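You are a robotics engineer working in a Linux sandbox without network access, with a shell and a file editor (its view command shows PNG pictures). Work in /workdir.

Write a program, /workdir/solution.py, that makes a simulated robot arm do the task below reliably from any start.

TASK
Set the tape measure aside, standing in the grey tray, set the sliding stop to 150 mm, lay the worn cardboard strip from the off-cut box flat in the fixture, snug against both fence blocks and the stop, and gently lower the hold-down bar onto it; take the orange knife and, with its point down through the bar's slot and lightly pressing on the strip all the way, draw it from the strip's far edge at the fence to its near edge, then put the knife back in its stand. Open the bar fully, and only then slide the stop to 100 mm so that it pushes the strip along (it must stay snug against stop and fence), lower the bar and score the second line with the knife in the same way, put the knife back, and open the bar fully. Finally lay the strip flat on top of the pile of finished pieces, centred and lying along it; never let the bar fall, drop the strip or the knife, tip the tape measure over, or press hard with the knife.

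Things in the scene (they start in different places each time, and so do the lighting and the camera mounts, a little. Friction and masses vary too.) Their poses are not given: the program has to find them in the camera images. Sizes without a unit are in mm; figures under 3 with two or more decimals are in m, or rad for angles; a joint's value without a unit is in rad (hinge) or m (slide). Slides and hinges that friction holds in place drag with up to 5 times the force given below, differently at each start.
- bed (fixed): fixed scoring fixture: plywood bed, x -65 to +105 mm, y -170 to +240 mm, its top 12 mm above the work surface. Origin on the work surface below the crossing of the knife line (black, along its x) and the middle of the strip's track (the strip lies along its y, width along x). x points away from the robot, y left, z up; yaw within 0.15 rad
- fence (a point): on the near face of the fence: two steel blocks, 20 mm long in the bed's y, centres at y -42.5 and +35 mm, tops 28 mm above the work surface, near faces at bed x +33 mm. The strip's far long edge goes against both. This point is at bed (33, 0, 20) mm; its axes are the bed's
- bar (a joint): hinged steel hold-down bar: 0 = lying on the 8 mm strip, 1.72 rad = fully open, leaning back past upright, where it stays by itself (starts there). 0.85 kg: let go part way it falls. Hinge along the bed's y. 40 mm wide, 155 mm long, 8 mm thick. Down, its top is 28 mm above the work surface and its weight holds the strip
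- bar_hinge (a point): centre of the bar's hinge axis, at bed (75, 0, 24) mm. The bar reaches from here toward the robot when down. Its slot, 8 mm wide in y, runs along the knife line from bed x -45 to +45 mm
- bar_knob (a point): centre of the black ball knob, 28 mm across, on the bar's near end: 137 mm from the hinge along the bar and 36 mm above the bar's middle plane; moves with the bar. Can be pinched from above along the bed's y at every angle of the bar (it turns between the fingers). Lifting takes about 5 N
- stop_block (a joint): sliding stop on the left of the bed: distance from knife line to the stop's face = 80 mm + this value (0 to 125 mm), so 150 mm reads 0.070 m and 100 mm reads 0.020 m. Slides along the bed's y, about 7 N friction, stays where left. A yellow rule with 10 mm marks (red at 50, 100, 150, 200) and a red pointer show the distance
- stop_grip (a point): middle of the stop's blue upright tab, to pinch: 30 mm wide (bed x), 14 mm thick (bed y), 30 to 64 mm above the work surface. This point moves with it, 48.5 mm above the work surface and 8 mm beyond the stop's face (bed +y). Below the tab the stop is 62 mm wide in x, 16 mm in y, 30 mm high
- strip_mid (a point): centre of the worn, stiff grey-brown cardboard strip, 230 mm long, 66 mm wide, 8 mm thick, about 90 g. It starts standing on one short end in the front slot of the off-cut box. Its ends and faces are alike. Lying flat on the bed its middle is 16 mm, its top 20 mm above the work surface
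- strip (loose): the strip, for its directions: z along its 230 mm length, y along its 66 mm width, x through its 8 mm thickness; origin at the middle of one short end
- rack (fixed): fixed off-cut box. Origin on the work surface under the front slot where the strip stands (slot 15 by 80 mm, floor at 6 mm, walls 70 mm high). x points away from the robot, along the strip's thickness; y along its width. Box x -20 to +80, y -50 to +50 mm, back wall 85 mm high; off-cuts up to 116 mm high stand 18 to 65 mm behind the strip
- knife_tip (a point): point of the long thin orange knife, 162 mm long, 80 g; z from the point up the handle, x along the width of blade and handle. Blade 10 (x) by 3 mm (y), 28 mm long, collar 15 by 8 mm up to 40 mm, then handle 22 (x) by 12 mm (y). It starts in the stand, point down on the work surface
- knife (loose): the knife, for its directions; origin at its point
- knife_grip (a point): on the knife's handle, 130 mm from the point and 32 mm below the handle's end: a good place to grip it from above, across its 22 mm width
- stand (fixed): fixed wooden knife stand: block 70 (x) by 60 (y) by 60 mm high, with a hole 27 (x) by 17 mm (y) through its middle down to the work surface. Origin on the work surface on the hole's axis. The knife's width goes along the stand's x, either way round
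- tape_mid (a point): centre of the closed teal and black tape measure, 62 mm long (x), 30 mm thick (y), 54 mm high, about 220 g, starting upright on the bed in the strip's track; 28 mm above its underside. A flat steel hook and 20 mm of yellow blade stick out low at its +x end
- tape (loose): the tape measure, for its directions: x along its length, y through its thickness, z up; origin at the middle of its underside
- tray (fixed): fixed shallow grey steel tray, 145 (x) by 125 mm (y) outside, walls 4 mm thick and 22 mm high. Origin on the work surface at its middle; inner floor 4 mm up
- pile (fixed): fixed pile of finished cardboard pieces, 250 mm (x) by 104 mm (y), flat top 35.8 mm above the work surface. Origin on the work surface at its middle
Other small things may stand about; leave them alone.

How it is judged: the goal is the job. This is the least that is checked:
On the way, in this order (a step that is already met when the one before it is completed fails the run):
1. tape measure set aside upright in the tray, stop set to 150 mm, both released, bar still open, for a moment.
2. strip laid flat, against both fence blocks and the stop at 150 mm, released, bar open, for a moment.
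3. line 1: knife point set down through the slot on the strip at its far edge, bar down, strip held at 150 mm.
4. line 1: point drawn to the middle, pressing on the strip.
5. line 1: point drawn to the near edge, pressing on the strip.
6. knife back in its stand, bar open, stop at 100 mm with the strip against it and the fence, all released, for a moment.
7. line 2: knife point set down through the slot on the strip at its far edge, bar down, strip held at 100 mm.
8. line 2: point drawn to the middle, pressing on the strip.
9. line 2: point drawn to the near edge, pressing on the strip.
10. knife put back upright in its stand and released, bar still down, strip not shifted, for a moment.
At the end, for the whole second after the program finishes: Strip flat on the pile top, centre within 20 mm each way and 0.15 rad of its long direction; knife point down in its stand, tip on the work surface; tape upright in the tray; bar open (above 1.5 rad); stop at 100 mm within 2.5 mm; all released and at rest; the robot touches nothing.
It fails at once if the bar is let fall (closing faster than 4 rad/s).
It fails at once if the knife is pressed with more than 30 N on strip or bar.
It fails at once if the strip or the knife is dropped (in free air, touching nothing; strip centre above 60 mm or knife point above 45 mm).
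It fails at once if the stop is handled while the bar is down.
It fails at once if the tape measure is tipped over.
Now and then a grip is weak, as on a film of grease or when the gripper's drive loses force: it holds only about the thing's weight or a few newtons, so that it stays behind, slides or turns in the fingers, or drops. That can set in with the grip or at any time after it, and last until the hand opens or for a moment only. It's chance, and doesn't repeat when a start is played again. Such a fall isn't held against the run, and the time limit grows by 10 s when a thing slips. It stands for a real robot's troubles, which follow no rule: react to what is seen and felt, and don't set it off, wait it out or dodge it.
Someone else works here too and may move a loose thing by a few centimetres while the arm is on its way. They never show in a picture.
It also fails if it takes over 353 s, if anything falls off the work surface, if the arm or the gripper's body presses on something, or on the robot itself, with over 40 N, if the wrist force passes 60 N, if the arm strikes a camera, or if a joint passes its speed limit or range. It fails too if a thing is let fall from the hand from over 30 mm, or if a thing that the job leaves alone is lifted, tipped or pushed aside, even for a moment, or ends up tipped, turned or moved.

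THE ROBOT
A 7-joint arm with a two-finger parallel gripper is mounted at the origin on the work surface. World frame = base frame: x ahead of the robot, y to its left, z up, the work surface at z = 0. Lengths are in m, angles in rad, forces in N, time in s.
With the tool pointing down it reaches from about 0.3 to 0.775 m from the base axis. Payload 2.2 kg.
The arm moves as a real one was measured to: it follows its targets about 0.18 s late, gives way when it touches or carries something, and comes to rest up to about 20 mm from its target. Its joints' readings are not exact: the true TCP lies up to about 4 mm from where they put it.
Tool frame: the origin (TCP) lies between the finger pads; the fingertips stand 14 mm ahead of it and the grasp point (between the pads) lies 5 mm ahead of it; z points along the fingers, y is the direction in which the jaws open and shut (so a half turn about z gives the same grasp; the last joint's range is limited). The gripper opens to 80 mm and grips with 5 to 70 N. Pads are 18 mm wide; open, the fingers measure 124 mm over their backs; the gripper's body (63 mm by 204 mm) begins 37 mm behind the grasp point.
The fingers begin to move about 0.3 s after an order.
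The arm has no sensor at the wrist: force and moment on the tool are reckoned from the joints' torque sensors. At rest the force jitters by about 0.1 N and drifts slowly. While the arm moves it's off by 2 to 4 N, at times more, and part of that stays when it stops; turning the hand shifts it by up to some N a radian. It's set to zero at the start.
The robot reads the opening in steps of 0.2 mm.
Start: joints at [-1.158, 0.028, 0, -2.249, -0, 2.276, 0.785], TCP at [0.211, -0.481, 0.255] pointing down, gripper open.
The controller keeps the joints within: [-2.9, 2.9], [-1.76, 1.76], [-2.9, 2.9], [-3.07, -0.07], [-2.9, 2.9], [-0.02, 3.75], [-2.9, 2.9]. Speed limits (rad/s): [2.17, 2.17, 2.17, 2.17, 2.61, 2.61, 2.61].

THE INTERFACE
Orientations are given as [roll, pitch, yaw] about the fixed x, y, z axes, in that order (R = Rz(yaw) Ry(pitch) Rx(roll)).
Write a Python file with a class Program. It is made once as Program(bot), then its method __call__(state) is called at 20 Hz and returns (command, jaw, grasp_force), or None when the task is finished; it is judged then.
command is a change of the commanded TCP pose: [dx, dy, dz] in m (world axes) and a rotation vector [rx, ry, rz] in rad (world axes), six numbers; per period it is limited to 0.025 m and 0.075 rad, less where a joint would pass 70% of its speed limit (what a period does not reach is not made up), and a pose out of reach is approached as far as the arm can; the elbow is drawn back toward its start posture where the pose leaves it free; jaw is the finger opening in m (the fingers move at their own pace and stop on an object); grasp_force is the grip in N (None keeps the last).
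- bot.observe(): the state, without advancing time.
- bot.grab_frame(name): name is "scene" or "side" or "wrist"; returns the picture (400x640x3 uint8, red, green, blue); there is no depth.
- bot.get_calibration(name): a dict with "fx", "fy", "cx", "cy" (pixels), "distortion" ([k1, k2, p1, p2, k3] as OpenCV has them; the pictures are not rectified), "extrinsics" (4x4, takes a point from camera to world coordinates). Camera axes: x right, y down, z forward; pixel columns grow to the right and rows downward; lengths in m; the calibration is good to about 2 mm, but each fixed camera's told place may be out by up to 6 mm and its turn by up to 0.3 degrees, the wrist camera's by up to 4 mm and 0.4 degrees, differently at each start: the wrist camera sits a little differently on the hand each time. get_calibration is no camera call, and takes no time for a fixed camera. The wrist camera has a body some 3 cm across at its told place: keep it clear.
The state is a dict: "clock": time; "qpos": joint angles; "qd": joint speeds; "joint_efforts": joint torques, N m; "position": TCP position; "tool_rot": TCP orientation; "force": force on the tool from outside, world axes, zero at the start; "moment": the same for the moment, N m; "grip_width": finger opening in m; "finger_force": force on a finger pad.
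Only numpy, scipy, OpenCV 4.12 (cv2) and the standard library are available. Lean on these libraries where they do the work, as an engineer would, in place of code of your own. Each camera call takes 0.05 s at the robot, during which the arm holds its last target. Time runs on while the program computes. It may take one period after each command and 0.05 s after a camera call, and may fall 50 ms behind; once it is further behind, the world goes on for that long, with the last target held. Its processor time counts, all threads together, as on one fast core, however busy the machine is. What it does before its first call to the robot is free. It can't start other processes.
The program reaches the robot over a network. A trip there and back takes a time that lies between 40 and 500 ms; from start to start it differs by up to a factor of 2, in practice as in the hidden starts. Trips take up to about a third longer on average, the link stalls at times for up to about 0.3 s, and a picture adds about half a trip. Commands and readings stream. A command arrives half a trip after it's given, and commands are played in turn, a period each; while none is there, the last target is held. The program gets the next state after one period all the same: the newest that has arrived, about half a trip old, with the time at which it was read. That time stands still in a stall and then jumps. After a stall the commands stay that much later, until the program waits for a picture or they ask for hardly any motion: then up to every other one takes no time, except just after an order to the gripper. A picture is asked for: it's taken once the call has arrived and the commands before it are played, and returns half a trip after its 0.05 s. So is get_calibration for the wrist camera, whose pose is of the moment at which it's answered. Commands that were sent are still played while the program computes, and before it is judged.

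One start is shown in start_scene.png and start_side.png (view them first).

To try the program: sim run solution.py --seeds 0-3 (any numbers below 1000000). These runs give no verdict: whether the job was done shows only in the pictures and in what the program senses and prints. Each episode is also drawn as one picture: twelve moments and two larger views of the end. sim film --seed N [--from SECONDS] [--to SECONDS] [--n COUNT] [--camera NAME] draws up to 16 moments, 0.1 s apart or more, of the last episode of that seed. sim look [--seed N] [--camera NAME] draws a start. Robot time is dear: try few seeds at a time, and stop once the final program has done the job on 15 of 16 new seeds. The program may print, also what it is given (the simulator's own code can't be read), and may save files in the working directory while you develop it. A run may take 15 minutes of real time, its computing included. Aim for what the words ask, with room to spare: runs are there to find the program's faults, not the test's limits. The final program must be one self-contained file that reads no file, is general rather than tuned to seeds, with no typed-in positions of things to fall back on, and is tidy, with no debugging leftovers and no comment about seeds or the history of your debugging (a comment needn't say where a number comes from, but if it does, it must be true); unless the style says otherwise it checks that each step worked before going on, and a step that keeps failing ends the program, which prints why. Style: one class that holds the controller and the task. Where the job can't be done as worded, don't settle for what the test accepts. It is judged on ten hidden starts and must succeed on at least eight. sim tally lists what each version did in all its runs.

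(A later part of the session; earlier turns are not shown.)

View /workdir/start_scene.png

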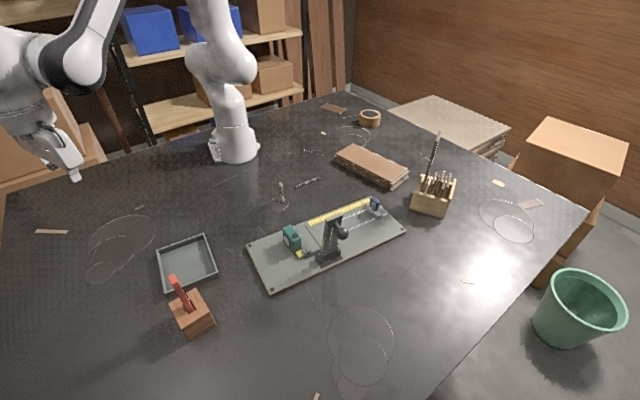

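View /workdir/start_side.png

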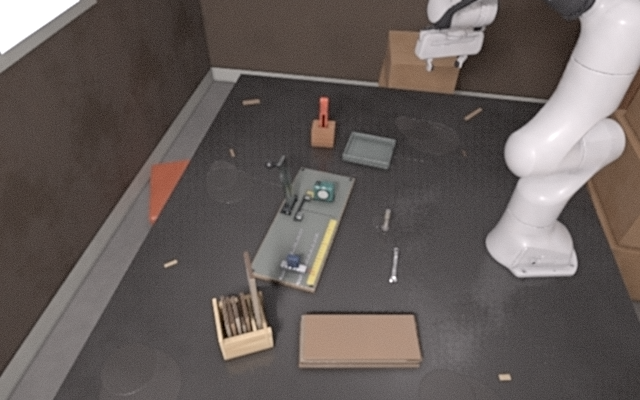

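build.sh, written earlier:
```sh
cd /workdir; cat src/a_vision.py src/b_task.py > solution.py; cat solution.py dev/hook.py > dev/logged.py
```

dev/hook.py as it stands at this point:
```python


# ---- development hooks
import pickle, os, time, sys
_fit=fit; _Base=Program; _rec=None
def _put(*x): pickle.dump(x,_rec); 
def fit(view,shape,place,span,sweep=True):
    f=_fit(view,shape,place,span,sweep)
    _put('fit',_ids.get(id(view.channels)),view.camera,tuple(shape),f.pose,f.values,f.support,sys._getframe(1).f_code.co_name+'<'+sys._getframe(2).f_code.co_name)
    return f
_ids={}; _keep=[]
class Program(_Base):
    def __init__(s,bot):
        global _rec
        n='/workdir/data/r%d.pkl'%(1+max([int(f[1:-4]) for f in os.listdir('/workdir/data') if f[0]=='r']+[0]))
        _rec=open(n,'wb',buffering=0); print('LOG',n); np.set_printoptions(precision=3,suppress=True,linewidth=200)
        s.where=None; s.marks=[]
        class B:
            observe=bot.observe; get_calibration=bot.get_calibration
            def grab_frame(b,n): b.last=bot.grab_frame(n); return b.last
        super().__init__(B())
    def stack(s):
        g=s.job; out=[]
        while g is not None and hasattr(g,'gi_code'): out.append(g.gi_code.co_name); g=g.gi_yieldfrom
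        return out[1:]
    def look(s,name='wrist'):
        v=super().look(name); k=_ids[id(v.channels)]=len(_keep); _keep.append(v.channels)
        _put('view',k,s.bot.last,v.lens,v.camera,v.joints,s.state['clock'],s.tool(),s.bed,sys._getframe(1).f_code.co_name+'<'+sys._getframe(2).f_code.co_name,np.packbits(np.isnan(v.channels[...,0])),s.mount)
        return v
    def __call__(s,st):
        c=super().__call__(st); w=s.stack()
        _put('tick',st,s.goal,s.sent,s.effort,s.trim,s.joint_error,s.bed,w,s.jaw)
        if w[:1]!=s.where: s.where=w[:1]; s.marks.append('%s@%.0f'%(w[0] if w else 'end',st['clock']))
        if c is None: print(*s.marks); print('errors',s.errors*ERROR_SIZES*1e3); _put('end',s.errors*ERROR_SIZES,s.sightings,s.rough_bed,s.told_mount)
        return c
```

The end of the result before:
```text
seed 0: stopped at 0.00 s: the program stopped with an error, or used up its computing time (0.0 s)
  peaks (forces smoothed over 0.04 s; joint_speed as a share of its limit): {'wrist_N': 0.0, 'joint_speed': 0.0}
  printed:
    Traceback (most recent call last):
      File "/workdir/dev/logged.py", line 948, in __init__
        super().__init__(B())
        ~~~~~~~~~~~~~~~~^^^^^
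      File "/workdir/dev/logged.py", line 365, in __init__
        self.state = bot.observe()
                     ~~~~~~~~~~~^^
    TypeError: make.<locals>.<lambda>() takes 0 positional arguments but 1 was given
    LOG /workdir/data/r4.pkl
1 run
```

```bash
cd /workdir; sed -i 's/observe=bot.observe; get_calibration=bot.get_calibration/observe=staticmethod(bot.observe); get_calibration=staticmethod(bot.get_calibration)/' dev/hook.py; sh dev/build.sh; sim run dev/logged.py --seeds 0
```

```text
seed 0: ran (230.39 s, 2.1 s of it while the program computed)
  peaks (forces smoothed over 0.04 s; joint_speed as a share of its limit): {'wrist_N': 12.66, 'joint_speed': 0.68}
  printed:
    LOG /workdir/data/r5.pkl
    stop 0.19830873151973685 0.7685828599982957
    bed felt 0.026344719523106797
    stop 0.19828771491639363 0.6198018071650199
    stop 0.15048994554387343 0.7070990313827438
    gaps [5.37  6.367] 3.3456738253483387
    gaps [-0.304 -0.101] 0.5625620750867033
    knob error [-0.626  0.123 -1.095]
    knife [ 0.038 -0.002 -0.004] 1.0
    point [30.543  0.431 19.158]
    drag 1.7847266495870526 [-31.531   0.383  18.908]
    stand [ 0.132 -0.555 -0.482]
    knob error [ 1.221 -0.116  0.54 ]
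    stop 0.15027607669276993 0.649257035950633
    stop 0.09921271956626412 0.7069842358817477
    gaps [-0.274 -0.159] 0.23343183804053202
    knob error [-0.666  0.113 -1.021]
    knife [ 0.043  0.002 -0.013] 0.9921142357147547
    point [30.466  0.436 19.185]
    drag 1.8204497332310081 [-31.627   0.315  18.924]
    stand [-0.005 -0.485 -0.392]
    knob error [ 1.204 -0.083  0.549]
    pile [ 0.001  0.001 -0.001] 0.9795918367346939
    survey@0 calibrate@0 set_tape_aside@15 feel_bed@28 set_stop@32 lay_strip@46 snug_strip@64 swing_bar@78 score_line@90 swing_bar@122 set_stop@134 snug_strip@147 swing_bar@150 score_line@163 swing_bar@194 pile_strip@206 wait@228 end@229
    errors [  3.367  -8.782   5.318  -4.527   3.095  -5.555  25.873   0.165 -47.108  -1.699  -2.998   1.542   1.346   7.887   2.075]
seed 0 drawn, picture: /workdir/pics/film_23_0.png
1 run
```

View /workdir/pics/film_23_0.png

```bash
cd /workdir; python3 dev/rec.py 5 l | tr '\n' ';'; python3 dev/rec.py 5 14:29;  python3 dev/rec.py 5 m 103 119 0.135
```

View /workdir/pics/a.png

View /workdir/pics/b.png

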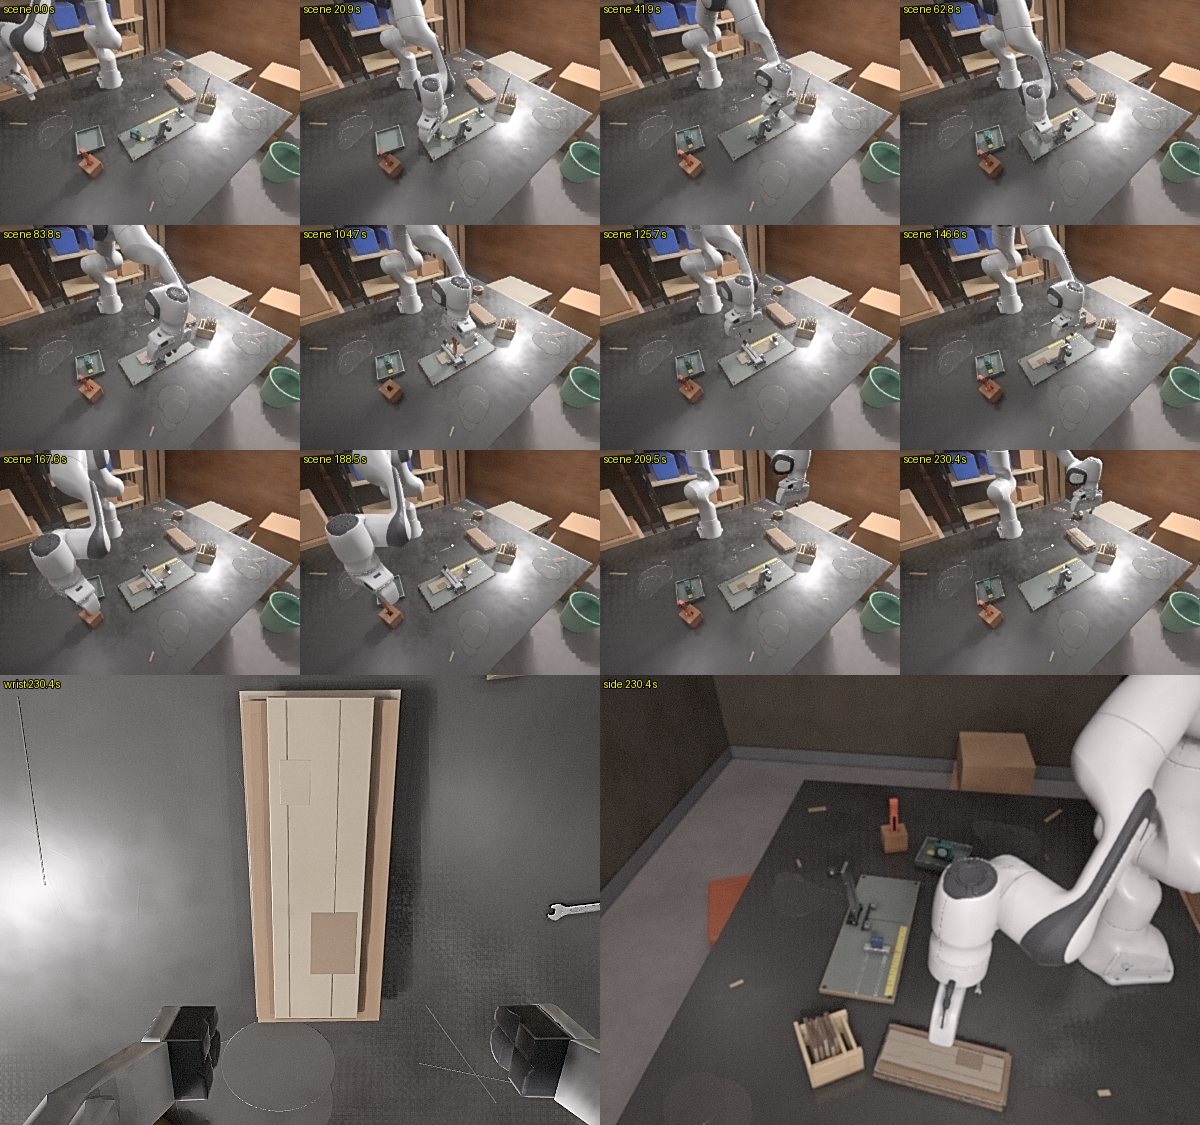

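```text
0 0.2 survey<run;1 3.2 look_from<calibrate;2 5.9 look_from<calibrate;3 7.9 look_from<calibrate;4 11.8 look_from<calibrate;5 14.8 look_from<calibrate;6 15.1 set_tape_aside<run;7 17.1 look_from<set_tape_aside;8 19.2 set_tape_aside<run;9 28.0 look_from<set_tape_aside;10 35.3 look_from<read_stop;11 46.6 look_from<read_stop;12 49.9 look_from<lay_strip;13 52.3 lay_strip<run;14 63.3 lay_strip<run;15 66.2 find_strip_on_bed<snug_strip;16 70.4 push_strip<snug_strip;17 75.7 push_strip<snug_strip;18 78.1 find_strip_on_bed<snug_strip;19 83.4 swing_bar<run;20 94.0 look_from<score_line;21 97.1 score_line<run;22 99.6 score_line<run;23 103.3 score_line<run;24 105.3 score_line<run;25 110.9 score_line<run;26 116.0 score_line<run;27 122.2 look_from<score_line;28 127.6 swing_bar<run;29 137.2 look_from<read_stop;30 147.6 look_from<read_stop;31 150.6 find_strip_on_bed<snug_strip;32 156.0 swing_bar<run;33 166.3 look_from<score_line;34 169.4 score_line<run;35 172.0 score_line<run;36 175.7 score_line<run;37 177.7 score_line<run;38 183.2 score_line<run;39 188.5 score_line<run;40 194.4 look_from<score_line;41 199.9 swing_bar<run;42 209.7 look_from<pile_strip;43 213.0 find_strip_on_bed<pile_strip;44 217.1 pile_strip<run;45 223.1 pile_strip<run;46 228.5 look_from<pile_strip;
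```

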